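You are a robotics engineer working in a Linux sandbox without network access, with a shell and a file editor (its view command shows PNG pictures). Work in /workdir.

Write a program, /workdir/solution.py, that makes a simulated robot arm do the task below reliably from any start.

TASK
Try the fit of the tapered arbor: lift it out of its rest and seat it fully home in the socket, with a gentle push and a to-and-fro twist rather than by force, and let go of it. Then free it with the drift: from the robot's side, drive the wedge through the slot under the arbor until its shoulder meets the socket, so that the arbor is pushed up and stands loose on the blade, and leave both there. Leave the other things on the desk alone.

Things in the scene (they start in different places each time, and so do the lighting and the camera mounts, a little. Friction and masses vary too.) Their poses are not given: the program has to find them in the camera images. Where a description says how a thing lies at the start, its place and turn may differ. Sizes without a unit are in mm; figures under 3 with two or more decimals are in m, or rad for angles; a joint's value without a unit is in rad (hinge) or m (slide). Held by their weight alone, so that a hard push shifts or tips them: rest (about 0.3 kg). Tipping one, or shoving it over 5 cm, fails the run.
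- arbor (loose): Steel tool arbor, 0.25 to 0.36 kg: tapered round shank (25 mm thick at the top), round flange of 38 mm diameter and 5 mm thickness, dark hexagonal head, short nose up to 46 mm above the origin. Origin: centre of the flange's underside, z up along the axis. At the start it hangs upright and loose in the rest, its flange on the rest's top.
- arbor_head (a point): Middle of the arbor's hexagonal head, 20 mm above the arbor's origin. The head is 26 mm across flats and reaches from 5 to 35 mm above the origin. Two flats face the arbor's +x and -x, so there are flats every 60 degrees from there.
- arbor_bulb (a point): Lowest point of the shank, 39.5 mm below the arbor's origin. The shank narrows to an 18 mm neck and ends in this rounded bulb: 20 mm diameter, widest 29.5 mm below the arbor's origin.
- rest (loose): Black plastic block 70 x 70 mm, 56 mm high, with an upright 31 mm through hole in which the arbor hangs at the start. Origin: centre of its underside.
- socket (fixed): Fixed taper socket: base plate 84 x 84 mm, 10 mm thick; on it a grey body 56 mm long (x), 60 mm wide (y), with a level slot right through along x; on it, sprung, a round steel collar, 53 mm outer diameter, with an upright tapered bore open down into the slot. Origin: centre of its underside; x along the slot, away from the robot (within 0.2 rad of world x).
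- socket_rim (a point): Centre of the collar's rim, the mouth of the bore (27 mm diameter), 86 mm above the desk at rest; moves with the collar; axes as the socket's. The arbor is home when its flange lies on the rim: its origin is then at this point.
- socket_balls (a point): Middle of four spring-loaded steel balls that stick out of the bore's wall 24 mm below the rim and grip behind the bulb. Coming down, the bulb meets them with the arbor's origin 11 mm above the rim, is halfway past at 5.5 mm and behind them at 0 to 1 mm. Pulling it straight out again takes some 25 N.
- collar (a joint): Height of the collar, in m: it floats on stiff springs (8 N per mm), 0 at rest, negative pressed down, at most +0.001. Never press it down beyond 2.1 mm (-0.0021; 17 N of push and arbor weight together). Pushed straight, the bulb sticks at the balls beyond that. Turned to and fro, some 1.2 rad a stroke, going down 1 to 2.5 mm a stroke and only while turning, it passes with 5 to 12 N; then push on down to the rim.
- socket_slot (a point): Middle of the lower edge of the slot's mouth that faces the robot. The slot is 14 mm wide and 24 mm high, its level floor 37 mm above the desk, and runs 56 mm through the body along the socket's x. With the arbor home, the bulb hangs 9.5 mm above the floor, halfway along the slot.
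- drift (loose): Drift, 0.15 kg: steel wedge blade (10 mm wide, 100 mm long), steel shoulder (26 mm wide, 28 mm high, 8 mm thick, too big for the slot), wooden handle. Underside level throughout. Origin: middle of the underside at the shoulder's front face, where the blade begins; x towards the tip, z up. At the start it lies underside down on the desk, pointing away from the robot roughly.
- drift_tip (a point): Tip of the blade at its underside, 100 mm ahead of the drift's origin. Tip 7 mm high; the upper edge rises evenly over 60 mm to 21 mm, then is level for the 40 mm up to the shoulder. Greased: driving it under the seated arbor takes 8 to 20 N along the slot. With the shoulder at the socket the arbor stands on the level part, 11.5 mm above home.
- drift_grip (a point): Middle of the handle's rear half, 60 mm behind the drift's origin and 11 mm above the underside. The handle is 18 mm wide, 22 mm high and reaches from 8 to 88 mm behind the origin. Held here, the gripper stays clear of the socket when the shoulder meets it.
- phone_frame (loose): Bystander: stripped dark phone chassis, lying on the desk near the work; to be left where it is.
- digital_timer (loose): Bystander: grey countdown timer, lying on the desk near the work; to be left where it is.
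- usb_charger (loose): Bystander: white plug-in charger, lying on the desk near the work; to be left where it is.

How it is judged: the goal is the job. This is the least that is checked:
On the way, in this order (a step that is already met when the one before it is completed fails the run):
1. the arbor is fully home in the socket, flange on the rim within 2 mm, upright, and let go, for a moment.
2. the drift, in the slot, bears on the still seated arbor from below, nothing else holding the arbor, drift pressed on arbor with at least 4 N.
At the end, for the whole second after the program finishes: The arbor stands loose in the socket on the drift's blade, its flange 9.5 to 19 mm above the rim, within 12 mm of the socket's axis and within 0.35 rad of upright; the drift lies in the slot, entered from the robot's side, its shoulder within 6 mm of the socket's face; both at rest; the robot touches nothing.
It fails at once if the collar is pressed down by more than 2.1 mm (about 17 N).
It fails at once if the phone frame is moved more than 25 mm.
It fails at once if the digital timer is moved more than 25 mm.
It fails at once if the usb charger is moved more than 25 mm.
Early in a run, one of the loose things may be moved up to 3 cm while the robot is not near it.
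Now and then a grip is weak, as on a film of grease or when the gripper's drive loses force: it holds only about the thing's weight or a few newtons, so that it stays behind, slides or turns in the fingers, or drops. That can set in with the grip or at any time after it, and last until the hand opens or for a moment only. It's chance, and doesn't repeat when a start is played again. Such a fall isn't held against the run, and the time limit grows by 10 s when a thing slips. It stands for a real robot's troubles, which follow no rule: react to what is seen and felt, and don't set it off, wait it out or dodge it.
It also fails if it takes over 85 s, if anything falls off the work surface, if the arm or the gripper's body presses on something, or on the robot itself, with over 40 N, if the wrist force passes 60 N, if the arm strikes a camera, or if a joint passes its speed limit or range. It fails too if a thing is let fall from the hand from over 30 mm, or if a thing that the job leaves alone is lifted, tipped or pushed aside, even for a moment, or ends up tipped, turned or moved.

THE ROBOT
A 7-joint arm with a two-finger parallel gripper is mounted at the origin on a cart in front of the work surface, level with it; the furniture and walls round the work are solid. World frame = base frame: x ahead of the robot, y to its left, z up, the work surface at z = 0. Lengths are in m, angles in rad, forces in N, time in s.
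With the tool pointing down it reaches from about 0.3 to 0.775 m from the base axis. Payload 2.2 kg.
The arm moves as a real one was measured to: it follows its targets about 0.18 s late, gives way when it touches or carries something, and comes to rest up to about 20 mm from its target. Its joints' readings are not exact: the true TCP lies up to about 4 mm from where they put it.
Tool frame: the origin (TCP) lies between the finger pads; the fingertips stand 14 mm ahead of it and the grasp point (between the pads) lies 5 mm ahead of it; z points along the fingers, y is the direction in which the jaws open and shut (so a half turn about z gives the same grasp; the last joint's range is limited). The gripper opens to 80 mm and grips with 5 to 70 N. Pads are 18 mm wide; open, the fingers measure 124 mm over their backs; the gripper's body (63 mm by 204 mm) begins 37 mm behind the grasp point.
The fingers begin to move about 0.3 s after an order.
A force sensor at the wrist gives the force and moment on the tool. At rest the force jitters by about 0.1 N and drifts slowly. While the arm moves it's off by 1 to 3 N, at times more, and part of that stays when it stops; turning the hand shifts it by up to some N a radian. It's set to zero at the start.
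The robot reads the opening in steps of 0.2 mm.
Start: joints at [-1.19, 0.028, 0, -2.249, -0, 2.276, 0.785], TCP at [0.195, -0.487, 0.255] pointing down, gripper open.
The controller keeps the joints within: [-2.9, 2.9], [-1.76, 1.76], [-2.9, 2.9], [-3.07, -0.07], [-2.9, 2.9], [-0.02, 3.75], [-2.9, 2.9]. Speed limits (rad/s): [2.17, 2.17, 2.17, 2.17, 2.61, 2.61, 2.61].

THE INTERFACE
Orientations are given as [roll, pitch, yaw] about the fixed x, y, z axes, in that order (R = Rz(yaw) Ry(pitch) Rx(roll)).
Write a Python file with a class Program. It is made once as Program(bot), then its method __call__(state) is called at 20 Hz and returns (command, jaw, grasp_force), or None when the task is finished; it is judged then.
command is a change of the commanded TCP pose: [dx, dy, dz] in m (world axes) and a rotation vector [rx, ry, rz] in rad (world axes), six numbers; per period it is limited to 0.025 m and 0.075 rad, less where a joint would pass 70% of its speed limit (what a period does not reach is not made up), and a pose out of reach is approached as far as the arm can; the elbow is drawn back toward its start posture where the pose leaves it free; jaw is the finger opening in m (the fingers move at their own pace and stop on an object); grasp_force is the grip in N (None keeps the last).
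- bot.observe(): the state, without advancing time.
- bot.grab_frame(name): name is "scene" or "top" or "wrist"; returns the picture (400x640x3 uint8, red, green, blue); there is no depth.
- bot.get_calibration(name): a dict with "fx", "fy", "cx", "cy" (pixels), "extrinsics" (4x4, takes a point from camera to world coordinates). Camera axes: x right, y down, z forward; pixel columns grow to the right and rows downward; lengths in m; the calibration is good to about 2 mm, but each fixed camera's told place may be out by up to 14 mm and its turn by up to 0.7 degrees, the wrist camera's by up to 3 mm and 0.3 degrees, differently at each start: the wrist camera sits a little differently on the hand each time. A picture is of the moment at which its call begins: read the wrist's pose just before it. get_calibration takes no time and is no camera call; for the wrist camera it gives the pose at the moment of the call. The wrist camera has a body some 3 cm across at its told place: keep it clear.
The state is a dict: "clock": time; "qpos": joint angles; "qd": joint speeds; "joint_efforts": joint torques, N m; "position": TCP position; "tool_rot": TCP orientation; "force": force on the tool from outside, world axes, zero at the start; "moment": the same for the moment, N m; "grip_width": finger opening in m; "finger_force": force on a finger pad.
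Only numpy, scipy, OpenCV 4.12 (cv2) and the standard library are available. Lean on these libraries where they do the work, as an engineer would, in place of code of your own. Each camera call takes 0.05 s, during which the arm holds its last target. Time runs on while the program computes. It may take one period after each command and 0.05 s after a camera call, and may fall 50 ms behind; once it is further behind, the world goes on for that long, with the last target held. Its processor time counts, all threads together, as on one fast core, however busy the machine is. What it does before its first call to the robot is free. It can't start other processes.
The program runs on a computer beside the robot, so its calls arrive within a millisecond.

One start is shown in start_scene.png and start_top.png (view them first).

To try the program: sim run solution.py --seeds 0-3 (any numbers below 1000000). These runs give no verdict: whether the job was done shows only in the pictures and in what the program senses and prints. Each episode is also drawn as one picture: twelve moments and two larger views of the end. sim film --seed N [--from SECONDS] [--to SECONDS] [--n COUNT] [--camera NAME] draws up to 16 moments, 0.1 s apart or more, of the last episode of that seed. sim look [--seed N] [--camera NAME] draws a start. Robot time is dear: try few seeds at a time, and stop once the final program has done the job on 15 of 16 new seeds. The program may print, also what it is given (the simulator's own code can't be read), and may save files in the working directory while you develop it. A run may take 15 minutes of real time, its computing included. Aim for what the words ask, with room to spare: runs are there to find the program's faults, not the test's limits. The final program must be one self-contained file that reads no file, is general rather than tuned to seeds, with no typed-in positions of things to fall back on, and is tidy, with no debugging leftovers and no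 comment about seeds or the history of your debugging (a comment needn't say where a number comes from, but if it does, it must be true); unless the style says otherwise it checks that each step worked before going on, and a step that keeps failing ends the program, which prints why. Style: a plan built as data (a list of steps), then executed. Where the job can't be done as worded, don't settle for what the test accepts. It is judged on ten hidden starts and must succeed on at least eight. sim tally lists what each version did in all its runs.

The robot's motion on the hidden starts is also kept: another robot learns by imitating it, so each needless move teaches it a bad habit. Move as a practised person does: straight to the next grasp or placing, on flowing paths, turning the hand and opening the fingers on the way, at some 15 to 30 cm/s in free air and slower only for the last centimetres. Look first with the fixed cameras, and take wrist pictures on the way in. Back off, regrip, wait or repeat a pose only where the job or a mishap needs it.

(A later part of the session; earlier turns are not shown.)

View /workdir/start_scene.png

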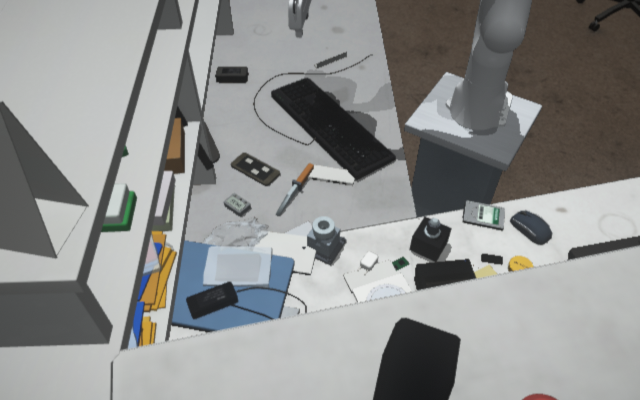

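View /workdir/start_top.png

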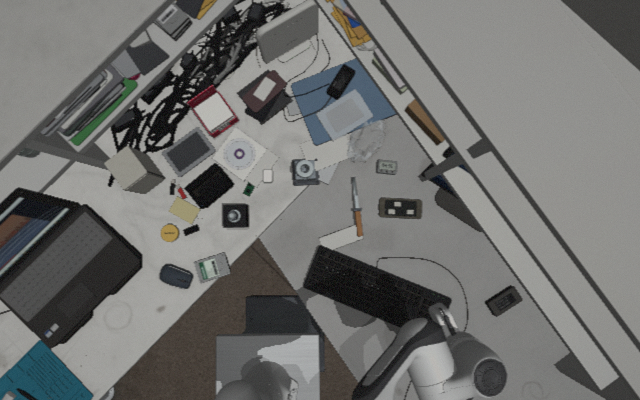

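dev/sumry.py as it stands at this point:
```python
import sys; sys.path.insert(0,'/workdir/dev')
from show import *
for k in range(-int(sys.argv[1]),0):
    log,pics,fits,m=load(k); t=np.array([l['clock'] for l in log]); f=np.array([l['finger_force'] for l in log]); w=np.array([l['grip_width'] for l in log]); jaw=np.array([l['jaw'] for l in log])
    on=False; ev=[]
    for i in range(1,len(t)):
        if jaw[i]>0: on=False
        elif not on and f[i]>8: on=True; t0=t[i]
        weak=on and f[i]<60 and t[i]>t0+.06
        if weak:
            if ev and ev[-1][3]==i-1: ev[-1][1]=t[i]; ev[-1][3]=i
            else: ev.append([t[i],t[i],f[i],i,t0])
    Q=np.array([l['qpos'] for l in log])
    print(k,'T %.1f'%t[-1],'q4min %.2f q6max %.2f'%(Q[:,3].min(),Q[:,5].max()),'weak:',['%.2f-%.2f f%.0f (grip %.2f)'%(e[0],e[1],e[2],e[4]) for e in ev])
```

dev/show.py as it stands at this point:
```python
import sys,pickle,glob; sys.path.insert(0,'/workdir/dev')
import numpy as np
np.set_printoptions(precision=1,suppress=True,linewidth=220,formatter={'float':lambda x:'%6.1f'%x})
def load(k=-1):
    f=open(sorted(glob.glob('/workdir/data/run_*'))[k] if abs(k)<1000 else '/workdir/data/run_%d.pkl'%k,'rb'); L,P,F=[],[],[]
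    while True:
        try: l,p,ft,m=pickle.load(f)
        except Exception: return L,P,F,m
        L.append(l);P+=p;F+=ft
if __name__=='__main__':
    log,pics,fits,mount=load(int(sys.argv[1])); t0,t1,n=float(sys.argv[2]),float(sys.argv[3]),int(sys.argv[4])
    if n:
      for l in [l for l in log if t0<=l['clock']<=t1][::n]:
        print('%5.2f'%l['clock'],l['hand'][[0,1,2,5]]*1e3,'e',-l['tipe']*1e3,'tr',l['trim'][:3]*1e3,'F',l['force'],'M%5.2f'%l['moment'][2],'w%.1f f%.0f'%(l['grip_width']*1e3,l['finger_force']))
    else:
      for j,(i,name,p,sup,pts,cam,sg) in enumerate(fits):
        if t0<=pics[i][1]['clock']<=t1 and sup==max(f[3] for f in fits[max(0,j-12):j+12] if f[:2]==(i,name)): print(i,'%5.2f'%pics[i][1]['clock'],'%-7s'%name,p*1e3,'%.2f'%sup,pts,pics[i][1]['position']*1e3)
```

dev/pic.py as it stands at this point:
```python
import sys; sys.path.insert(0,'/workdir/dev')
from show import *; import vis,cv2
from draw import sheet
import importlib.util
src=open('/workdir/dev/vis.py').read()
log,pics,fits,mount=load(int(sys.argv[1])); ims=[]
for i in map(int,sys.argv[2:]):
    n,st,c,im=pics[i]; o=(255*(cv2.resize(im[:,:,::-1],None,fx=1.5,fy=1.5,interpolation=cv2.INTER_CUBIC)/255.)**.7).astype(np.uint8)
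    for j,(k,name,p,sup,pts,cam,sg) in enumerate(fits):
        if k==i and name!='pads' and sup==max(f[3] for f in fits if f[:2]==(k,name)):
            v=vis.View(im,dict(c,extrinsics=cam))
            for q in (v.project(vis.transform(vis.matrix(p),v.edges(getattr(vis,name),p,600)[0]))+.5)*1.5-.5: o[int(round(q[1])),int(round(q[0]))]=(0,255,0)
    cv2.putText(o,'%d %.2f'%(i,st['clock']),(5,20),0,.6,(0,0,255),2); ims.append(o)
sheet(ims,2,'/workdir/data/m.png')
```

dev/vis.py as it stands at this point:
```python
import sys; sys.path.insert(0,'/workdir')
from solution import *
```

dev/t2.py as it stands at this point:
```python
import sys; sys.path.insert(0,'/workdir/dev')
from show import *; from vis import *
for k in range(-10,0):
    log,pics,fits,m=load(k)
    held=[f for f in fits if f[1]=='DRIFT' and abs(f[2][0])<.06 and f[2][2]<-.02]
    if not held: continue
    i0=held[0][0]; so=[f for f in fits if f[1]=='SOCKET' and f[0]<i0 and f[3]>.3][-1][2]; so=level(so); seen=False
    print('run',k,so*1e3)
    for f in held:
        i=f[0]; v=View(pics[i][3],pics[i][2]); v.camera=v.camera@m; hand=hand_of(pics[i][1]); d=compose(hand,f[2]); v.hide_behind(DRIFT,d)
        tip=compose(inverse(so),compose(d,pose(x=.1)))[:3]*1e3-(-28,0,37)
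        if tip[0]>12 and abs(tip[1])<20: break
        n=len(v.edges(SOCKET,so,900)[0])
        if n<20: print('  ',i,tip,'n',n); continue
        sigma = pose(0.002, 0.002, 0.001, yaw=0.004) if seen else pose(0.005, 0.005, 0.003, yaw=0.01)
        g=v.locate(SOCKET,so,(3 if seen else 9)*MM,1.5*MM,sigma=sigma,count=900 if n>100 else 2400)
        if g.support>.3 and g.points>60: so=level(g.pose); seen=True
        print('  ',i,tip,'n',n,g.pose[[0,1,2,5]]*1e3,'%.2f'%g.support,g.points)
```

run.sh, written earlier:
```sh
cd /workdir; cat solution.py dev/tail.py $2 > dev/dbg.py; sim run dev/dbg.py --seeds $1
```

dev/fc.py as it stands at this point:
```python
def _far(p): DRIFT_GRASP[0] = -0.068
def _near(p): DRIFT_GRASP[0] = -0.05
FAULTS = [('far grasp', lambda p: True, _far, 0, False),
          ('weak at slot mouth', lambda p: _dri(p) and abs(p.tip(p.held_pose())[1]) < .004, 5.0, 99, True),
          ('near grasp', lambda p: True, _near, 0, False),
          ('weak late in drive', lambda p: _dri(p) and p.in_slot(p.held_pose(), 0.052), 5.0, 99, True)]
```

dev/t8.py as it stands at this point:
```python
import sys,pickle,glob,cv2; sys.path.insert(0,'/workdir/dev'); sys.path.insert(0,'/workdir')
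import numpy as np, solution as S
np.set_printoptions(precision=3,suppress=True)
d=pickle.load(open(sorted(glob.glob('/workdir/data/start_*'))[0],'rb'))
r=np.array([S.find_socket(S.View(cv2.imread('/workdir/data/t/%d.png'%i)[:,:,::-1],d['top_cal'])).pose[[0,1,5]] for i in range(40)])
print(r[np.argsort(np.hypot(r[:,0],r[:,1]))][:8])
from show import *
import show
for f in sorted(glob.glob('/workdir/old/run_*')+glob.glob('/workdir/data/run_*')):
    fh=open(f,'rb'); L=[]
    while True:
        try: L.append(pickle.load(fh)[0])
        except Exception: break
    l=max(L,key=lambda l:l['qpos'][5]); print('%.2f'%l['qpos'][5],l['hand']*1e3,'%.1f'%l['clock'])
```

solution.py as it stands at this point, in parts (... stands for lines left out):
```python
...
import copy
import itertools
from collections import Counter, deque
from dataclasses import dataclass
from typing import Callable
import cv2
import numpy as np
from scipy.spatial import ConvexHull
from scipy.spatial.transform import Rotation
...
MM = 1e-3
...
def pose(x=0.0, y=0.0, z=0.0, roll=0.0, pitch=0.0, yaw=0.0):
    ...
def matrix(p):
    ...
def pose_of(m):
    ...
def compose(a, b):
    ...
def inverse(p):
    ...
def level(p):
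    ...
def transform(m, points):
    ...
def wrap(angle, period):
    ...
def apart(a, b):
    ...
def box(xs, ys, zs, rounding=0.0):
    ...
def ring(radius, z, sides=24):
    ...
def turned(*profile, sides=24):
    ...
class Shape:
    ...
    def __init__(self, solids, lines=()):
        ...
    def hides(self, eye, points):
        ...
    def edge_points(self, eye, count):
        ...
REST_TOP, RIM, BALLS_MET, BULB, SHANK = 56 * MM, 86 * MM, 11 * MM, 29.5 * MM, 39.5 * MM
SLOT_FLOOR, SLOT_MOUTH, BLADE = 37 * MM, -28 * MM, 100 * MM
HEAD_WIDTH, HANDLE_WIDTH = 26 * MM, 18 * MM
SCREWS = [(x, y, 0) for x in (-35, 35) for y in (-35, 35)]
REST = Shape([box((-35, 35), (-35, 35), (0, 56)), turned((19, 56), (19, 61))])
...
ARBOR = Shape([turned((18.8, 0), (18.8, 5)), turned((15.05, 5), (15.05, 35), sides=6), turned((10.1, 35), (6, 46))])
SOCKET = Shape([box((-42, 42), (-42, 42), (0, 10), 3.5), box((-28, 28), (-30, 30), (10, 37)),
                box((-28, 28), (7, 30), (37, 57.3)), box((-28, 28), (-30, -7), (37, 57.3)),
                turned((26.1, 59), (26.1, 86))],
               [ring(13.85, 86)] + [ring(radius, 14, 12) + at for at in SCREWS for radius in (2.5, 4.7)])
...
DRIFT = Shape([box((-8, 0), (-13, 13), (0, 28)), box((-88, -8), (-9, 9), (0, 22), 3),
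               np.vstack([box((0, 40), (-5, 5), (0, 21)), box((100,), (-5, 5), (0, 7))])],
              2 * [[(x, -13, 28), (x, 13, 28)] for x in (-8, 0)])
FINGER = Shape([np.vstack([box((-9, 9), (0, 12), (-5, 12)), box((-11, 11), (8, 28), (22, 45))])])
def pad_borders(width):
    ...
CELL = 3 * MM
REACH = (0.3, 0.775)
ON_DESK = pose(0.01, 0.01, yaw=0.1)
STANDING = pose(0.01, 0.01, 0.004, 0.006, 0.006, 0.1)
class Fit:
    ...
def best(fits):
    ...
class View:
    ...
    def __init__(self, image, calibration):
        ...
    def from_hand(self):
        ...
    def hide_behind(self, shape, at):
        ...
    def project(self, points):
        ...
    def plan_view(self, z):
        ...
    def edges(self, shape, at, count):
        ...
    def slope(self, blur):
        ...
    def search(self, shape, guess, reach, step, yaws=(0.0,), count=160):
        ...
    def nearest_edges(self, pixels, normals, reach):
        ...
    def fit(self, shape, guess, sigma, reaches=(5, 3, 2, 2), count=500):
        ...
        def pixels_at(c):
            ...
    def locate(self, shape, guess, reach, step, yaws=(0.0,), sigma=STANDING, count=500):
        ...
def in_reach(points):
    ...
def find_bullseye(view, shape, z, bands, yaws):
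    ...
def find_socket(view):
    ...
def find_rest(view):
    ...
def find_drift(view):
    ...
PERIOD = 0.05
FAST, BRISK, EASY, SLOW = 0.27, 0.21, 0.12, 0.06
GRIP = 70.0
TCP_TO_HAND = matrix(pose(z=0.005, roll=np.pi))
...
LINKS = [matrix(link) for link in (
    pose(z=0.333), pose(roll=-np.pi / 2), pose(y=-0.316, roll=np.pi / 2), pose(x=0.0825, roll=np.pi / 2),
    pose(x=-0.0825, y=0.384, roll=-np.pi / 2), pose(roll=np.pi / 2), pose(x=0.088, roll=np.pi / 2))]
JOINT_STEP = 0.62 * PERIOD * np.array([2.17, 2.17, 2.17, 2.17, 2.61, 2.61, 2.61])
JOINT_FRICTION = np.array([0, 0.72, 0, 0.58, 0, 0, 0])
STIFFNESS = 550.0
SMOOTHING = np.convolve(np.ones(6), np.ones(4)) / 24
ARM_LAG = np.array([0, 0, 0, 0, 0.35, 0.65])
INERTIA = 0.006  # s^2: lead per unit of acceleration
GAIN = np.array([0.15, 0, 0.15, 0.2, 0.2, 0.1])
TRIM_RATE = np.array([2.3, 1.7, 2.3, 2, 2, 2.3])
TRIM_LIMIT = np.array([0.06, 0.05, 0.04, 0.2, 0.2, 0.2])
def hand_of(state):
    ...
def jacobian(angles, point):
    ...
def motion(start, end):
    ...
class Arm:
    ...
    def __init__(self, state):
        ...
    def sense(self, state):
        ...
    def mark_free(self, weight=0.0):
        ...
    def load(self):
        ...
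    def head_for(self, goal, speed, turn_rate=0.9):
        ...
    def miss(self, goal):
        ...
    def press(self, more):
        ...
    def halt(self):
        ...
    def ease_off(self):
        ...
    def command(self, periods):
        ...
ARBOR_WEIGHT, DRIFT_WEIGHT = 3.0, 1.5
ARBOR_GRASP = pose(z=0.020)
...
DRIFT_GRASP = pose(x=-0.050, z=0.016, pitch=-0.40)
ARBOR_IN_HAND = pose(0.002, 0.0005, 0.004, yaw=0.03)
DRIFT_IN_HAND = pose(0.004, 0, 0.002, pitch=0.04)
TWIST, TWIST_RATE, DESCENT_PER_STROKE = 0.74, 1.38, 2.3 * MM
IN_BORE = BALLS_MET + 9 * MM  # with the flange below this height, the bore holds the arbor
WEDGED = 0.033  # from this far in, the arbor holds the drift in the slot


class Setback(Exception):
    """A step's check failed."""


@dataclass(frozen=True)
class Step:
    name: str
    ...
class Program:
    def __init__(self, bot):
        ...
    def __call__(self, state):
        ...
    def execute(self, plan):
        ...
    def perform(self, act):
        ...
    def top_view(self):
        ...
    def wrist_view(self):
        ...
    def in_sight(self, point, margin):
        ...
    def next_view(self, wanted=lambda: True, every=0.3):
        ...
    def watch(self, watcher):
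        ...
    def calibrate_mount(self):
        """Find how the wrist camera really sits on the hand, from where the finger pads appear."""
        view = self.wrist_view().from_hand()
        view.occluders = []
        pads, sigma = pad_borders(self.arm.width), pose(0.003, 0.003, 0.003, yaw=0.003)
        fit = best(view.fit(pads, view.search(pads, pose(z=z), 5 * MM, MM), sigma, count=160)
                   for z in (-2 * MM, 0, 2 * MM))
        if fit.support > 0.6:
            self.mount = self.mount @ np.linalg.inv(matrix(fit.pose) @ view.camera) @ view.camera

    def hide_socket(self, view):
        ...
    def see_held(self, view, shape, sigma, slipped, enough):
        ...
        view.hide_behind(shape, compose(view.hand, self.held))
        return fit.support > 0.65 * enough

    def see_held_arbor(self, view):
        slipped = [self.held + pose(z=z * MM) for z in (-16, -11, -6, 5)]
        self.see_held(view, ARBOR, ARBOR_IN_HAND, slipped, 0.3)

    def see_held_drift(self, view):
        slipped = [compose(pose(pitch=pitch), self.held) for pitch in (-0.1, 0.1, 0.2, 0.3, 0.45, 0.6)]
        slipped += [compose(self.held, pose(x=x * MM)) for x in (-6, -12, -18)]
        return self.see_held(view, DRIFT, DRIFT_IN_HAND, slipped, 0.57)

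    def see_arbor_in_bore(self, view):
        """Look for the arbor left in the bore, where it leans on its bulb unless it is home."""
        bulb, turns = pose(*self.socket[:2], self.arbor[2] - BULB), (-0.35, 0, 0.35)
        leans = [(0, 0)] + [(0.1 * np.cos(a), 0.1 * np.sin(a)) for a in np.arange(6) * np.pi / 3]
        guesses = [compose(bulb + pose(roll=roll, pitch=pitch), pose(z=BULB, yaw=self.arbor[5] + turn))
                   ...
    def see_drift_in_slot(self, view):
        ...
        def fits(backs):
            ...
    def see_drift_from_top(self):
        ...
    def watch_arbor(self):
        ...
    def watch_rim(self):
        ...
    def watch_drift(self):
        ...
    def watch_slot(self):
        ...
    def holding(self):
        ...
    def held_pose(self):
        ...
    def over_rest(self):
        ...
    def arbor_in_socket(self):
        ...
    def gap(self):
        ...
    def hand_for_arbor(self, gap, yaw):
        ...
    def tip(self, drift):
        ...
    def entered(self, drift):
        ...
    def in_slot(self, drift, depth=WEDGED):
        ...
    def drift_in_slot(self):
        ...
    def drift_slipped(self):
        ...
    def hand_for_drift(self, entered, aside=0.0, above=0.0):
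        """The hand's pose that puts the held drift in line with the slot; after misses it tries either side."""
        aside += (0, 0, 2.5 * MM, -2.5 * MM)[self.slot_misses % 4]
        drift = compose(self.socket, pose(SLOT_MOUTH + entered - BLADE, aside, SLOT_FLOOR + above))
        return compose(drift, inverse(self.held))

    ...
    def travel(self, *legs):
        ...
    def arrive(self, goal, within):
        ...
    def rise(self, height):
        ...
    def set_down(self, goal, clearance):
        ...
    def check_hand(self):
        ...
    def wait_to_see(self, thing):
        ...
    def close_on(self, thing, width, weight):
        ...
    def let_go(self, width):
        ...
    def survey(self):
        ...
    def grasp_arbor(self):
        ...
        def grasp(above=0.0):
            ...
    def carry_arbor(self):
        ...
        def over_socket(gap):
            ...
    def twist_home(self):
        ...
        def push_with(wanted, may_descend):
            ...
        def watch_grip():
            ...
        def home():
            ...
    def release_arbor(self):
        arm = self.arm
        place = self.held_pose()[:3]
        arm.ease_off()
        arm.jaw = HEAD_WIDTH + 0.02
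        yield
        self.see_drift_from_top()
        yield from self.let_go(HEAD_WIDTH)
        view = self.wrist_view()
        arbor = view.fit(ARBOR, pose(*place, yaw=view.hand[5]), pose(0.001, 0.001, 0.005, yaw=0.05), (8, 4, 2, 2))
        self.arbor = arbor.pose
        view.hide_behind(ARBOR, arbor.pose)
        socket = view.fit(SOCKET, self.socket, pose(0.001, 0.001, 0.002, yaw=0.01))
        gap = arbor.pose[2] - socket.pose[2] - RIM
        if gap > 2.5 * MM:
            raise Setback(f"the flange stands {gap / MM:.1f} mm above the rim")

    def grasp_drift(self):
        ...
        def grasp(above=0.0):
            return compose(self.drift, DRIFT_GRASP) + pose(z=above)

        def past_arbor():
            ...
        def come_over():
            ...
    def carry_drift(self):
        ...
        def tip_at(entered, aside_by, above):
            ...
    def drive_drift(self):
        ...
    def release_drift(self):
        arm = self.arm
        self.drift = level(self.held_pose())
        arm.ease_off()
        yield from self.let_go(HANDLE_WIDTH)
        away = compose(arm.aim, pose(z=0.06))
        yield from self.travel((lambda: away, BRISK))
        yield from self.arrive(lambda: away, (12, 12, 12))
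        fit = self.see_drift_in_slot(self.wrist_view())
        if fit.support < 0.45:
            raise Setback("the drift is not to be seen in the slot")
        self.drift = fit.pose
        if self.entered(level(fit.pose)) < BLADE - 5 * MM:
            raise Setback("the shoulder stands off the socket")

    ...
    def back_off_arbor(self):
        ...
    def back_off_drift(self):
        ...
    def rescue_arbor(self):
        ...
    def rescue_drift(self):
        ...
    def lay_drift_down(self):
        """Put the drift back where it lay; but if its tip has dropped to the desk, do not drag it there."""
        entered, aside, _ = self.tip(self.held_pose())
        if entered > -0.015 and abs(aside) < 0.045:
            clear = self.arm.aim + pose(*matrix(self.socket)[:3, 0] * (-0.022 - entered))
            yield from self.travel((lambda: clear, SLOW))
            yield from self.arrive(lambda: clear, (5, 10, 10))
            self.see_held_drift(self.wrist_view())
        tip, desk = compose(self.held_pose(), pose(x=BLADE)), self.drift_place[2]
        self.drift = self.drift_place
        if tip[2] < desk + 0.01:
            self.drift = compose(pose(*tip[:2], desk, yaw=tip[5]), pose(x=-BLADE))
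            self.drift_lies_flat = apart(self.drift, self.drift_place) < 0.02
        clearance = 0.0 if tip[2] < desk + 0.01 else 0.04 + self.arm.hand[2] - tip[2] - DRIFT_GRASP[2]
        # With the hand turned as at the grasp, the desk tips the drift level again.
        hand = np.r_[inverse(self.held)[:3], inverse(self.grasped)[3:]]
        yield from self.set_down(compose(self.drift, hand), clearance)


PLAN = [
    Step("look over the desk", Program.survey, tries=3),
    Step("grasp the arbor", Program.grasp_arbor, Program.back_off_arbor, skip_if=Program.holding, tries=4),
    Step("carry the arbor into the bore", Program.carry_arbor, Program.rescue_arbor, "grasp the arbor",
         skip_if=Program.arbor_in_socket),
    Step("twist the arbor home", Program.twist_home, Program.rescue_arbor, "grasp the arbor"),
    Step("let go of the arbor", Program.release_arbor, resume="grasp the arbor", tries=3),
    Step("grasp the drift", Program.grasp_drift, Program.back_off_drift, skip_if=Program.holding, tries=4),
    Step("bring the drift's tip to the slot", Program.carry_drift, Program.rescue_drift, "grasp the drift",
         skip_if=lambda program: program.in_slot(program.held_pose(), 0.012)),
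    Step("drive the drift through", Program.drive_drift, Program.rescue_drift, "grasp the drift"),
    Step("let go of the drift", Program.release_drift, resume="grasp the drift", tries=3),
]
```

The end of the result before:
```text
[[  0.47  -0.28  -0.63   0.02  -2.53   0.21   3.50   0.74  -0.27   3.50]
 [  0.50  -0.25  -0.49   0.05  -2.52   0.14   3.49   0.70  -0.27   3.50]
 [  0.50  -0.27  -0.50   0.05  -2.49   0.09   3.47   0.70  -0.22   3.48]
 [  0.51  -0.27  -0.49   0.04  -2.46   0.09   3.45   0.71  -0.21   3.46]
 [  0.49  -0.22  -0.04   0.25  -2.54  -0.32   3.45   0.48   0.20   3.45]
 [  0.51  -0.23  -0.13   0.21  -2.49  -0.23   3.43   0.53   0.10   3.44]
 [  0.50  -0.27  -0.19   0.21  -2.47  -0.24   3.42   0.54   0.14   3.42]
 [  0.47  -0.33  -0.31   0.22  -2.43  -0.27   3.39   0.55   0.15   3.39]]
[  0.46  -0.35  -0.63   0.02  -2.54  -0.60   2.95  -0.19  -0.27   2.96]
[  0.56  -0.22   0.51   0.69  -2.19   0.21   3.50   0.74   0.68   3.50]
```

```bash
cd /workdir && python3 - <<'E'
s=open('solution.py').read()
def rep(a,b,n=1):
    global s
    assert s.count(a)==n,(s.count(a),a)
    s=s.replace(a,b)
rep('''class Setback(Exception):''','''def excess_lean(lean, drift):
    """By how much that backward lean at the drift's handle would overtax the wrist, which it does near the base."""
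    distance = np.linalg.norm(compose(drift, DRIFT_GRASP)[:2])
    return max(lean - 0.345 - 1.6 * (distance - 0.39), 0)


def grasp_on(drift):
    """The hand's pose in the frame of a drift lying there; if it must lean less, it holds on further back."""
    less = excess_lean(-DRIFT_GRASP[4], drift)
    return DRIFT_GRASP + pose(x=-0.1 * less, pitch=less)


class Setback(Exception):''')
rep('''        drift = compose(self.socket, pose(SLOT_MOUTH + entered - BLADE, aside, SLOT_FLOOR + above))
        return compose(drift, inverse(self.held))
''','''        tip = compose(self.socket, pose(SLOT_MOUTH + entered, aside, SLOT_FLOOR + above))
        tip[4] = excess_lean(self.held[4], compose(tip, pose(x=-BLADE)))
        return compose(compose(tip, pose(x=-BLADE)), inverse(self.held))
''')
rep("return compose(self.drift, DRIFT_GRASP) + pose(z=above)","return compose(self.drift, grasp_on(self.drift)) + pose(z=above)")
rep('''        # With the hand turned as at the grasp, the desk tips the drift level again.
        hand = np.r_[inverse(self.held)[:3], inverse(self.grasped)[3:]]
''','''        # With the hand turned as for a grasp, the desk tips the drift level again.
        hand = np.r_[inverse(self.held)[:3], grasp_on(self.drift)[3:]]
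''')
rep('''    def see_held_drift(self, view):
        slipped = [compose(pose(pitch=pitch), self.held) for pitch in (-0.1, 0.1, 0.2, 0.3, 0.45, 0.6)]
        slipped += [compose(self.held, pose(x=x * MM)) for x in (-6, -12, -18)]
''','''    def see_held_drift(self, view):
        slipped = [compose(self.held, pose(x=x * MM)) for x in (-6, -12, -18, -24)]
        if not self.in_slot(self.held_pose(), 0.005):
            slipped += [compose(pose(pitch=pitch), self.held) for pitch in (0.1, 0.2, 0.3, 0.45, 0.6)]
''')
open('solution.py','w').write(s)
E
cat > dev/fc.py <<'E'
def _far(p): DRIFT_GRASP[0] = -0.068
def _near(p): DRIFT_GRASP[0] = -0.05
FAULTS = [('far grasp', lambda p: True, _far, 0, False),
          ('weak at slot mouth', lambda p: _dri(p) and abs(p.tip(p.held_pose())[1]) < .004, 5.0, 99, True),
          ('near grasp', lambda p: True, _near, 0, False)]
E
cat > dev/t8.py <<'E'
import sys,pickle,glob,cv2; sys.path.insert(0,'/workdir/dev'); sys.path.insert(0,'/workdir')
import numpy as np, solution as S
np.set_printoptions(precision=3,suppress=True)
d=pickle.load(open(sorted(glob.glob('/workdir/data/start_*'))[0],'rb'))
r=np.array([np.r_[i,S.find_socket(S.View(cv2.imread('/workdir/data/t/%d.png'%i)[:,:,::-1],d['top_cal'])).pose[[0,1,5]]] for i in range(40)])
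print(r[np.argsort(np.hypot(r[:,1],r[:,2]))][[0,1,2,3,4,5,-3,-2,-1]])
E
python3 dev/t8.py
```

```text
[[ 8.     0.58  -0.019  0.114]
 [36.     0.579 -0.087 -0.07 ]
 [29.     0.589 -0.087 -0.133]
 [38.     0.593 -0.081  0.029]
 [11.     0.589 -0.114 -0.196]
 [26.     0.592 -0.121  0.045]
 [15.     0.66  -0.068 -0.155]
 [ 9.     0.64  -0.199  0.119]
 [13.     0.668 -0.063 -0.1  ]]
```

```bash
cd /workdir && mv data/run_* old/; sh dev/run.sh 8 "dev/fault.py dev/fc.py"; python3 dev/sumry.py 1; python3 dev/show.py -1 20.5 31 4; python3 dev/show.py -1 20.6 40 0 | grep DRIFT
```

```text
seed 8: ran (31.56 s, 0.16 s of it while the program computed)
  peaks (forces smoothed over 0.04 s; joint_speed as a share of its limit): {'wrist_N': 17.29, 'joint_speed': 0.49}
  printed:
    /workdir/data/run_1799218205792626.pkl
      0.0 s  FAULT far grasp
      0.1 s  done: look over the desk
      4.8 s  done: grasp the arbor
      8.2 s  done: carry the arbor into the bore
     12.9 s  done: twist the arbor home
     13.4 s  done: let go of the arbor
     17.1 s  done: grasp the drift
     19.8 s  FAULT weak at slot mouth
     20.1 s  setback in 'bring the drift's tip to the slot': the drift slid or turned in the fingers
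     21.9 s  FAULT near grasp
     23.8 s  done: grasp the drift
     25.4 s  done: bring the drift's tip to the slot
     29.0 s  done: drive the drift through
     30.1 s  done: let go of the drift
seed 8 drawn, picture: /workdir/pics/film_28_8.png
1 run
-1 T 30.1 q4min -2.87 q6max 3.65 weak: []
20.50 [ 418.4  -49.1   74.8   65.5] e [   3.9    2.0    4.1   12.0  -11.7  -13.2] tr [   2.8    2.1    0.8] F [   4.6    0.6   -0.5] M-0.01 w17.9 f70
20.70 [ 409.2  -52.1   76.4   69.9] e [   3.6    0.8    6.3    8.2  -15.7  -10.6] tr [   1.4    1.7   -1.5] F [   4.7    0.2   -0.1] M-0.06 w17.9 f70
20.90 [ 401.5  -53.4   75.6   75.7] e [   2.9    1.1    4.9    2.4  -12.2   -6.2] tr [  -0.2    1.2   -4.1] F [   5.0    0.8    0.7] M-0.04 w17.9 f70
21.10 [ 396.2  -56.1   70.0   77.4] e [  -2.6   -1.9   -3.4   -5.5    4.7   -4.5] tr [   0.1    1.6   -4.0] F [   4.5    0.5    0.1] M-0.06 w17.9 f70
21.30 [ 394.3  -55.3   61.4   81.1] e [  -4.7   -0.9   -7.2  -10.1   12.8   -0.8] tr [   1.8    2.0   -1.4] F [   4.3    0.6    0.3] M-0.07 w17.9 f70
21.50 [ 396.5  -54.5   48.2   86.0] e [  -2.5    0.9    0.1   -7.8    7.6    4.1] tr [   2.7    2.0   -0.6] F [   4.6   -0.3    0.0] M-0.04 w17.9 f70
21.70 [ 397.0  -55.3   30.6   88.4] e [  -2.1    0.8    1.9   -3.1    5.9    6.5] tr [   3.3    1.8   -1.2] F [   3.8    0.3   -0.1] M-0.04 w17.9 f70
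21.90 [ 397.2  -55.9   16.2   89.4] e [  -0.0   -0.0   -0.0    0.1    6.0    7.5] tr [   0.1    1.3   -3.5] F [   1.5   -1.0    7.6] M-0.13 w18.2 f70
22.10 [ 397.2  -55.9   16.2   87.5] e [   0.0   -0.0   -0.0   -2.6   -5.2    5.6] tr [   0.0    1.3   -3.5] F [   1.3    0.9    8.5] M 0.05 w17.5 f70
22.30 [ 396.8  -56.6   15.5   82.3] e [  -0.4   -0.6   -0.7    0.5   -7.6    0.4] tr [   0.1    1.4   -3.4] F [   4.2    0.1    0.9] M-0.04 w23.8 f0
22.55 [ 396.1  -56.7   14.0   78.4] e [  -1.2   -0.7   -2.2    1.7   -5.0   -3.5] tr [   0.7    1.8   -2.4] F [   4.7    0.5    0.6] M-0.04 w37.9 f0
22.80 [ 396.8  -55.5   13.9   78.8] e [  -1.1    0.4   -2.3    1.9   -5.1   -3.0] tr [   1.3    1.8   -1.0] F [   4.5   -0.0    0.9] M-0.06 w40.0 f0
23.00 [ 400.9  -55.2   14.5   81.3] e [  -0.5    0.4   -1.4   -2.4   -6.1   -0.2] tr [   1.9    1.6   -0.2] F [   4.3    0.5    0.6] M-0.04 w40.0 f0
23.25 [ 407.2  -55.4   14.9   85.0] e [  -2.0   -0.3   -0.4   -7.3   -1.1    4.2] tr [   2.8    1.8    0.1] F [   4.7    0.7    1.1] M-0.03 w40.0 f0
23.45 [ 410.0  -55.3   13.7   84.5] e [  -0.6   -0.3   -1.4   -2.6    2.4    3.0] tr [   3.3    1.8    0.5] F [   4.5    0.1    0.8] M-0.04 w40.0 f0
23.65 [ 410.8  -55.6   12.5   83.4] e [   0.1   -0.6   -2.3    1.5    7.7    0.3] tr [   3.2    2.0    1.4] F [   4.6    0.2    0.8] M-0.04 w29.1 f0
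23.90 [ 411.0  -55.0   12.4   80.2] e [   0.3    0.0   -3.4    7.3    7.0   -3.2] tr [   3.1    2.1    3.2] F [   2.4    0.3    3.2] M-0.01 w17.7 f70
24.10 [ 413.3  -54.5   16.4   77.9] e [   2.7    0.3    1.5    8.9   -2.1   -5.4] tr [   2.5    2.0    3.8] F [   4.9    0.0   -1.0] M-0.05 w17.7 f70
24.35 [ 414.0  -55.0   31.2   80.3] e [   3.5   -0.4    5.1    2.5  -10.6   -3.1] tr [   0.7    2.1    1.2] F [   4.2    0.4   -1.0] M-0.05 w17.7 f70
24.60 [ 413.7  -55.2   45.0   84.1] e [   1.3   -0.7   -1.8   -1.9   -3.3    0.4] tr [  -0.2    2.2    0.9] F [   4.6    0.4   -0.8] M-0.06 w17.7 f70
24.85 [ 417.3  -52.8   55.3   86.5] e [  -1.1    0.6   -0.2   -1.0    0.6    1.6] tr [  -0.3    2.1    1.2] F [   4.5    0.4   -0.3] M-0.04 w17.7 f70
25.10 [ 420.9  -52.3   60.9   86.8] e [  -4.2   -0.6    0.2   -0.5    1.8    0.6] tr [   1.5    2.2    1.1] F [   5.1    0.5   -0.8] M-0.04 w17.7 f70
25.30 [ 425.0  -52.5   63.1   86.2] e [  -3.1   -1.5    0.4    0.4    0.1   -0.7] tr [   3.3    2.6    1.0] F [   4.8    0.4   -0.4] M-0.05 w17.7 f70
25.55 [ 428.8  -50.1   64.1   88.6] e [  -0.1    1.1    1.1    0.9   -1.8    1.6] tr [   3.9    2.7    0.6] F [   4.5    0.2   -0.7] M-0.03 w17.7 f70
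25.80 [ 430.9  -49.6   64.1   91.9] e [   0.2    1.5    1.0   -4.5   -1.5    4.9] tr [   3.7    2.0   -0.0] F [   4.4    0.4   -0.6] M-0.05 w17.7 f70
26.05 [ 436.0  -50.1   62.2   89.1] e [  -0.5    0.0   -1.0   -3.9   -0.5    2.1] tr [   3.7    1.8    0.0] F [   4.3    0.3   -0.7] M-0.01 w17.7 f70
26.30 [ 442.3  -49.0   61.0   86.8] e [  -0.5    0.1   -2.2   -0.8    0.3   -0.0] tr [   4.1    1.7    1.1] F [   4.9    0.0   -0.8] M-0.04 w17.7 f70
26.50 [ 447.4  -48.0   60.5   86.6] e [   0.9   -0.5   -1.9   -1.0   -1.0    0.3] tr [   4.0    2.0    1.6] F [   5.0    0.8   -0.3] M-0.05 w17.7 f70
26.75 [ 455.2  -45.8   57.1   88.0] e [  -0.3   -0.0   -2.1    0.4   -0.7    2.1] tr [   3.9    2.2    0.6] F [   3.9    0.5   -0.4] M-0.03 w17.7 f70
27.00 [ 464.0  -44.4   53.2   88.7] e [  -2.2    0.5   -4.4    1.8    3.3    2.8] tr [   4.5    2.3   -0.5] F [   4.0    0.8   -1.0] M-0.03 w17.7 f70
27.25 [ 474.4  -43.3   50.7   89.0] e [  -1.4    0.7   -6.8    1.7    4.1    3.0] tr [   5.0    2.1   -1.6] F [   1.6    0.4   -0.1] M-0.04 w17.7 f70
27.50 [ 479.4  -43.6   49.6   89.1] e [  -5.0   -0.4   -7.8   -1.2    7.3    3.2] tr [   7.0    2.3   -2.0] F [  -3.7   -0.1    2.1] M-0.01 w17.7 f70
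27.70 [ 483.8  -43.8   49.3   88.9] e [  -6.7   -1.1   -8.1   -2.8   13.7    3.0] tr [   9.9    2.7   -1.5] F [ -10.2   -0.8    4.5] M 0.02 w17.7 f70
27.95 [ 495.4  -43.5   49.4   88.7] e [  -4.3   -1.7   -8.0   -3.2   17.9    2.8] tr [  13.1    3.5   -0.8] F [ -12.8   -0.8    4.2] M 0.04 w17.7 f70
28.20 [ 516.2  -41.0   49.9   87.1] e [   7.7    0.0   -7.6   -0.9    3.5    1.2] tr [  11.3    3.7   -1.0] F [   1.5   -1.1   -0.4] M-0.08 w17.7 f70
28.45 [ 532.6  -37.6   49.0   86.2] e [  15.1    2.6   -8.4    3.4  -17.0    0.2] tr [   3.6    3.0   -1.9] F [   3.2    0.5    1.5] M 0.02 w17.7 f70
28.70 [ 532.9  -37.6   48.9   86.4] e [   1.9    1.4   -8.3    1.8  -22.3    0.4] tr [   0.2    2.4   -2.1] F [   2.4    0.1    2.6] M-0.02 w17.7 f70
28.90 [ 534.5  -37.7   49.0   86.4] e [  -3.3    0.7   -8.4    0.6  -11.4    0.5] tr [   1.3    2.2   -1.9] F [  -2.1    0.1    5.8] M 0.10 w17.7 f70
29.15 [ 534.5  -37.8   49.0   87.5] e [  -0.0    0.0    0.0   -0.6   -2.7    1.6] tr [   3.3    2.6    1.0] F [  -1.5   -0.2    4.6] M 0.05 w17.7 f70
29.35 [ 534.5  -37.7   49.0   86.6] e [  -0.0    0.1    0.0   -0.2   -3.6    0.6] tr [   3.3    2.6    1.0] F [   4.5    0.2    0.6] M-0.05 w19.7 f0
29.55 [ 534.6  -36.7   49.0   84.4] e [   0.0    1.1    0.0    1.2   -3.7   -1.5] tr [   3.3    2.4    1.0] F [   4.3    0.2    0.5] M-0.03 w36.3 f0
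29.75 [ 535.3  -36.9   51.7   84.2] e [   1.6    1.0    0.3    0.1   -5.7   -1.7] tr [   3.1    2.0    0.9] F [   4.9    0.5   -0.1] M-0.04 w37.9 f0
29.95 [ 532.2  -37.0   69.7   84.6] e [   6.6    1.6   -3.2   -0.3   -4.9   -1.3] tr [   2.2    1.9    1.1] F [   4.2    0.6    0.5] M-0.05 w37.9 f0
30.15 [ 524.1  -38.6   94.3   80.8] e [   6.7    0.7   -0.4    1.0   -3.6   -5.2] tr [   0.8    1.7    2.0] F [   5.0    0.5    1.2] M-0.05 w37.9 f0
45 22.40 DRIFT   [ 461.9  -50.9   -0.7    0.0    0.0   80.7] 0.81 391 [ 394.5  -57.4   19.4]
46 22.70 DRIFT   [ 461.8  -50.9   -0.9    0.0    2.6   80.7] 0.82 392 [ 394.4  -56.0   18.4]
47 23.00 DRIFT   [ 462.0  -50.7   -0.9    0.0   -7.9   83.3] 0.84 384 [ 399.1  -55.4   19.2]
48 23.80 DRIFT   [  42.2   -0.1  -31.2    0.0  378.5    3.8] 0.84 373 [ 409.1  -55.1   17.0]
49 24.10 DRIFT   [  42.2   -0.1  -31.1    0.0  378.5    3.8] 0.78 358 [ 411.4  -54.7   21.0]
50 24.40 DRIFT   [  42.2   -0.1  -31.1    0.0  378.2    3.8] 0.78 358 [ 411.7  -55.3   38.6]
51 24.70 DRIFT   [  42.2   -0.1  -31.2    0.0  377.7    3.8] 0.80 358 [ 413.1  -54.3   54.2]
52 25.00 DRIFT   [  42.2   -0.1  -31.2    0.0  378.7    3.8] 0.82 358 [ 417.1  -52.6   63.7]
53 25.30 DRIFT   [  42.2   -0.1  -31.2    0.0  378.5    3.8] 0.82 358 [ 423.2  -52.6   67.7]
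54 25.60 DRIFT   [  42.2   -0.1  -31.2    0.0  378.0    3.8] 0.81 358 [ 427.3  -50.0   68.7]
55 25.90 DRIFT   [  42.3   -0.1  -31.2    0.0  376.5    3.8] 0.81 358 [ 430.6  -50.0   68.3]
56 26.20 DRIFT   [  42.3   -0.1  -31.3    0.0  374.9    3.8] 0.78 358 [ 437.6  -49.7   65.8]
57 26.50 DRIFT   [  42.3   -0.1  -31.2    0.0  374.1    3.8] 0.78 360 [ 445.6  -48.2   65.1]
58 26.80 DRIFT   [  42.3   -0.1  -31.3    0.0  376.0    3.8] 0.75 361 [ 454.7  -45.7   60.9]
59 27.10 DRIFT   [  42.1   -0.1  -31.3    0.0  380.8    3.8] 0.77 355 [ 466.6  -44.1   56.9]
60 27.40 DRIFT   [  42.5   -0.1  -31.0    0.0  370.0    3.8] 0.76 350 [ 475.2  -43.7   54.6]
61 27.70 DRIFT   [  42.6   -0.1  -30.7    0.0  363.0    3.8] 0.81 347 [ 482.0  -43.9   54.0]
62 28.00 DRIFT   [  43.1   -0.1  -29.8    0.0  349.4    3.8] 0.77 316 [ 497.0  -43.3   54.1]
63 28.30 DRIFT   [  42.8   -0.1  -30.7    0.0  362.7    3.8] 0.85 239 [ 525.1  -39.3   55.1]
64 28.60 DRIFT   [  42.7   -0.1  -31.3    0.0  360.2    3.8] 0.66 236 [ 530.9  -37.8   53.6]
65 28.90 DRIFT   [  42.5   -0.1  -31.3    0.0  372.7    3.8] 0.74 163 [ 532.7  -37.9   53.6]
66 30.15 DRIFT   [ 578.8  -33.8   41.7    0.0  -74.5   98.3] 0.54 247 [ 522.3  -38.8   99.0]
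```

```bash
cd /workdir && python3 dev/end.py 1; python3 dev/show.py -1 17 40 0 | grep SOCKET; python3 dev/pic.py -1 65 66
```

View /workdir/data/m.png

```text
   bulb centre [   1.2   -0.1   67.6] clear of blade top by 0.7 -1 socket 0.69 | drift [   0.2   -0.4   -1.2   -2.3   -4.6    0.6] 0.82 | arbor [  -2.3    1.8   10.8 -113.2  -78.0] 0.68
38 18.35 SOCKET  [ 615.5  -37.2    7.5    0.0    0.0   92.4] 0.61 179 [ 453.1 -220.0   71.5]
39 18.65 SOCKET  [ 614.5  -35.1    7.7    0.0    0.0   91.9] 0.64 222 [ 431.8 -171.5   86.7]
40 18.95 SOCKET  [ 613.7  -34.5    7.3    0.0    0.0   91.5] 0.68 128 [ 413.3 -125.4  103.9]
55 25.90 SOCKET  [ 609.8  -32.1    6.8    0.0    0.0   90.7] 0.68 114 [ 430.6  -50.0   68.3]
```

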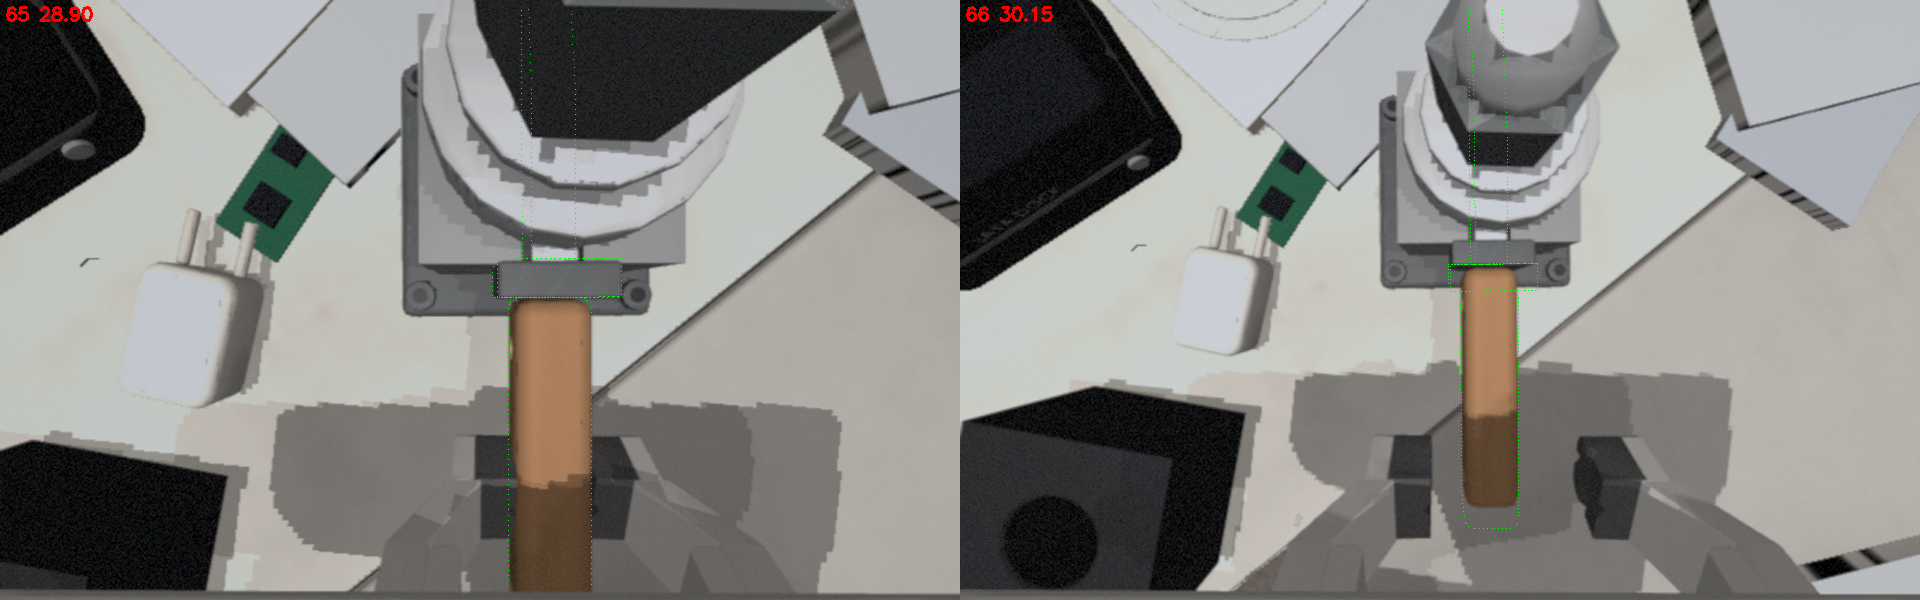

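```bash
cd /workdir && cp data/run_* old/ && cat > dev/t2.py <<'E'
import sys; sys.path.insert(0,'/workdir/dev')
from show import *; from vis import *
def ld(f):
    fh=open(f,'rb'); L,P,F=[],[],[]
    while True:
        try: l,p,ft,m=pickle.load(fh)
        except Exception: return L,P,F,m
        L.append(l);P+=p;F+=ft
def insight(v,p,margin):
    u=v.project(p[:3]); return margin<u[0]<640-margin and margin<u[1]<400-margin
for fn in sorted(glob.glob('/workdir/old/run_*')):
    log,pics,fits,m=ld(fn)
    held={}
    for f in fits:
        if f[1]=='DRIFT' and abs(f[2][0])<.06 and f[2][2]<-.02 and (f[0] not in held or f[3]>held[f[0]][3]): held[f[0]]=f
    if not held: continue
    i0=min(held); so0=level([f for f in fits if f[1]=='SOCKET' and f[0]<i0 and f[3]>.3 and f[6][3]>0][-1][2]); res=[]
    for mode in (0,1):
      so=so0.copy(); rough=True; n=0; sups=[]
      for i,f in held.items():
        v=View(pics[i][3],pics[i][2]); v.camera=v.camera@m; hand=hand_of(pics[i][1]); d=compose(hand,f[2]); v.hide_behind(DRIFT,d)
        tip=compose(inverse(so),compose(d,pose(x=.1)))[:3]*1e3-(-28,0,37)
        if tip[0]>-3 and abs(tip[1])<12: break
        if not insight(v,compose(so,pose(-.042,0,.005)),20): continue
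        if mode==0: sigma = pose(0.005, 0.005, 0.003, yaw=0.01) if rough else pose(0.002, 0.002, 0.001, yaw=0.003); g0=so
        else: sigma = pose(0.005, 0.005, 0.0006, yaw=0.01) if rough else pose(0.002, 0.002, 0.0006, yaw=0.003); g0=so*(1,1,0,1,1,1)+pose(z=.001)
        g=v.locate(SOCKET,g0,(9 if rough else 3)*MM,1.5*MM,sigma=sigma,count=1500)
        if g.support>.3 and g.points>(130 if rough else 70): so=level(g.pose); rough=False; sups.append(g.support)
      res.append((so,sups))
    # truth: first picture with the tip 8..25 mm in
    t=None
    for i,f in held.items():
        v=View(pics[i][3],pics[i][2]); v.camera=v.camera@m; d=compose(hand_of(pics[i][1]),f[2]); v.hide_behind(DRIFT,d)
        tip=compose(inverse(so),compose(d,pose(x=.1)))[:3]*1e3-(-28,0,37)
        if 12<tip[0]<30 and abs(tip[1])<8:
            t=best(v.locate(SOCKET,level(so)*(1,1,0,1,1,1)+pose(z=z),.004,.0015,sigma=pose(.003,.003,.003,yaw=.01),count=1500) for z in (-.002,.001,.004)); break
    if t: print('z0 %4.1f truth z %4.1f (%.2f)'%(so0[2]*1e3,t.pose[2]*1e3,t.support),*['%s n%d %.2f |'%(compose(inverse(t.pose),s)[[0,1,2,5]]*1e3,len(u),np.mean(u)) for s,u in res])
E
python3 dev/t2.py
```

```text
z0 -0.8 truth z  1.4 (0.44) [  -0.3   -0.6    0.9   -2.7] n11 0.57 | [   0.2   -0.6    0.2   -3.9] n11 0.56 |
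z0 -0.4 truth z  1.2 (0.59) [  -0.1   -0.3    1.1    0.6] n6 0.67 | [   0.4   -0.3    0.4    0.7] n6 0.64 |
z0 -1.3 truth z  1.6 (0.56) [  -0.3   -1.1   -0.6   -5.7] n5 0.48 | [  -0.2   -1.2   -0.7   -7.9] n5 0.48 |
z0  0.3 truth z  1.0 (0.61) [  -0.4   -0.5    1.7   -5.2] n3 0.68 | [   0.6   -0.7    0.2   -4.7] n3 0.65 |
z0 -0.4 truth z  0.4 (0.65) [  -0.0   -0.4    0.5   -5.3] n8 0.66 | [  -0.0   -0.4    0.5   -4.5] n8 0.60 |
z0 -1.1 truth z  1.3 (0.48) [  -0.5   -0.5    1.5   -0.4] n7 0.50 | [   0.0   -0.6    0.6   -0.9] n7 0.48 |
z0 -0.8 truth z  1.2 (0.74) [  -0.4   -0.9    1.0   -2.4] n6 0.68 | [   0.1   -0.4   -0.1   -2.8] n7 0.65 |
z0  0.6 truth z  0.6 (0.60) [   0.2   -0.7    0.1  -10.6] n6 0.67 | [   0.0   -0.7    0.3  -12.3] n6 0.66 |
z0  0.3 truth z  1.4 (0.63) [   0.3   -0.4    0.1   -1.9] n8 0.78 | [   0.2   -0.4    0.0   -1.1] n9 0.73 |
z0  0.6 truth z  0.9 (0.58) [  -0.1   -0.5    1.1   -3.5] n12 0.66 | [   0.1   -0.5    0.7   -3.7] n12 0.57 |
z0 -1.7 truth z  0.2 (0.56) [  -0.5   -0.4    1.1   -0.4] n10 0.67 | [  -0.4   -0.4    1.0   -0.3] n10 0.65 |
z0  0.4 truth z  1.3 (0.54) [   0.6   -0.7   -0.4   -6.7] n3 0.62 | [   0.6   -0.7   -0.3   -6.5] n3 0.63 |
z0  0.1 truth z  0.2 (0.63) [  -0.3   -0.6    0.3   -5.6] n8 0.74 | [  -0.5   -0.6    0.7   -5.5] n8 0.74 |
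z0  0.7 truth z  1.1 (0.63) [   0.0   -0.5    1.2   -3.8] n2 0.85 | [   0.5   -0.6    0.3   -4.2] n2 0.80 |
z0 -1.9 truth z  2.0 (0.64) [  -0.1   -0.8    0.1   -4.7] n10 0.58 | [   0.2   -0.8   -0.5   -5.2] n10 0.56 |
z0  0.3 truth z  1.5 (0.53) [   0.5   -0.6   -0.4   -2.9] n7 0.74 | [   0.6   -0.6   -0.5   -2.6] n8 0.75 |
z0 -0.2 truth z  1.0 (0.51) [   0.7   -0.1    0.2    1.6] n7 0.62 | [   0.7   -0.2    0.2    0.5] n8 0.57 |
z0 -0.8 truth z  1.2 (0.70) [   0.5   -1.0    5.6    0.7] n4 0.63 | [  -0.1   -0.2   -0.2    0.4] n4 0.59 |
```

```bash
cd /workdir && python3 - <<'E'
s=open('solution.py').read()
def rep(a,b,n=1):
    global s
    assert s.count(a)==n,(s.count(a),a)
    s=s.replace(a,b)
rep('''                sigma = pose(0.005, 0.005, 0.003, yaw=0.01) if rough else pose(0.002, 0.002, 0.001, yaw=0.003)
                fit = view.locate(SOCKET, self.socket, (9 if rough else 3) * MM, 1.5 * MM, sigma=sigma, count=1500)
''','''                # Only the plate's near edge shows, which tells its height poorly: start each fit from the desk.
                guess = self.socket * (1, 1, 0, 1, 1, 1)
                sigma = pose(0.005, 0.005, 0.0007, yaw=0.01) if rough else pose(0.002, 0.002, 0.0007, yaw=0.003)
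                fit = view.locate(SOCKET, guess, (9 if rough else 3) * MM, 1.5 * MM, sigma=sigma, count=1500)
''')
rep('''        fit = self.see_drift_in_slot(self.wrist_view())
        if fit.support < 0.45:
''','''        view = self.wrist_view()
        socket = view.locate(SOCKET, self.socket, 4 * MM, 2 * MM)
        if socket.support > 0.3:
            self.socket = level(socket.pose)
        fit = self.see_drift_in_slot(view)
        if fit.support < 0.45:
''')
rep("< BLADE - 5 * MM:","< BLADE - 4 * MM:")
open('solution.py','w').write(s)
E
cat > dev/t10.py <<'E'
import sys; sys.path.insert(0,'/workdir/dev')
from show import *; from vis import *; import solution
def ld(f):
    fh=open(f,'rb'); L,P,F=[],[],[]
    while True:
        try: l,p,ft,m=pickle.load(fh)
        except Exception: return L,P,F,m
        L.append(l);P+=p;F+=ft
for fn in sorted(glob.glob('/workdir/old/run_*')):
    log,pics,fits,m=ld(fn); n,st,c,im=pics[-1]
    if st['grip_width']<.03 or st['position'][2]>.12 or st['position'][2]<.085: continue
    p=object.__new__(solution.Program); p.socket=level([f for f in fits if f[1]=='SOCKET' and f[3]>.3][-1][2]); p.socket[2]=.001
    v=View(im,c); v.camera=v.camera@m; p.drift=compose(p.socket,pose(-.029,0,.037))
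    s=v.locate(SOCKET,p.socket,.004,.002); d0=s.pose-p.socket
    if s.support>.3: p.socket=level(s.pose)
    f=p.see_drift_in_slot(v); print('%.2f'%s.support,d0[[0,1,2,5]]*1e3,'drift %.2f entered %.1f'%(f.support,p.entered(level(f.pose))*1e3))
E
python3 dev/t10.py
```

```text
0.43 [  -0.5    1.2   -0.2    0.0] drift 0.67 entered 100.1
0.50 [  -0.6    3.2   -0.8    8.5] drift 0.67 entered 98.9
0.50 [  -3.0    1.9   -1.1    9.3] drift 0.62 entered 99.9
0.52 [   0.3    1.3   -1.2    8.7] drift 0.75 entered 100.2
0.50 [  -0.3    1.6   -1.5    6.3] drift 0.69 entered 100.5
0.36 [  -0.8    1.7   -0.9    2.7] drift 0.61 entered 100.0
0.51 [  -3.3    1.8   -0.8    5.7] drift 0.81 entered 99.8
0.50 [  -0.7    0.5   -1.3    8.5] drift 0.75 entered 100.4
0.49 [  -0.9    0.2   -1.2    4.9] drift 0.74 entered 100.3
0.49 [  -0.2    0.1   -0.6    5.9] drift 0.80 entered 100.2
0.43 [  -0.9    0.7   -0.6    7.1] drift 0.70 entered 100.5
0.48 [  -0.6    0.1   -1.3    2.9] drift 0.79 entered 99.9
0.44 [  -0.5    0.9   -1.1    3.7] drift 0.82 entered 100.0
0.41 [  -1.1    0.8   -1.2    8.1] drift 0.74 entered 100.1
0.46 [  -1.3   -0.4   -1.0    3.4] drift 0.83 entered 100.5
0.51 [   3.1    1.7   -0.7    3.4] drift 0.81 entered 100.4
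```

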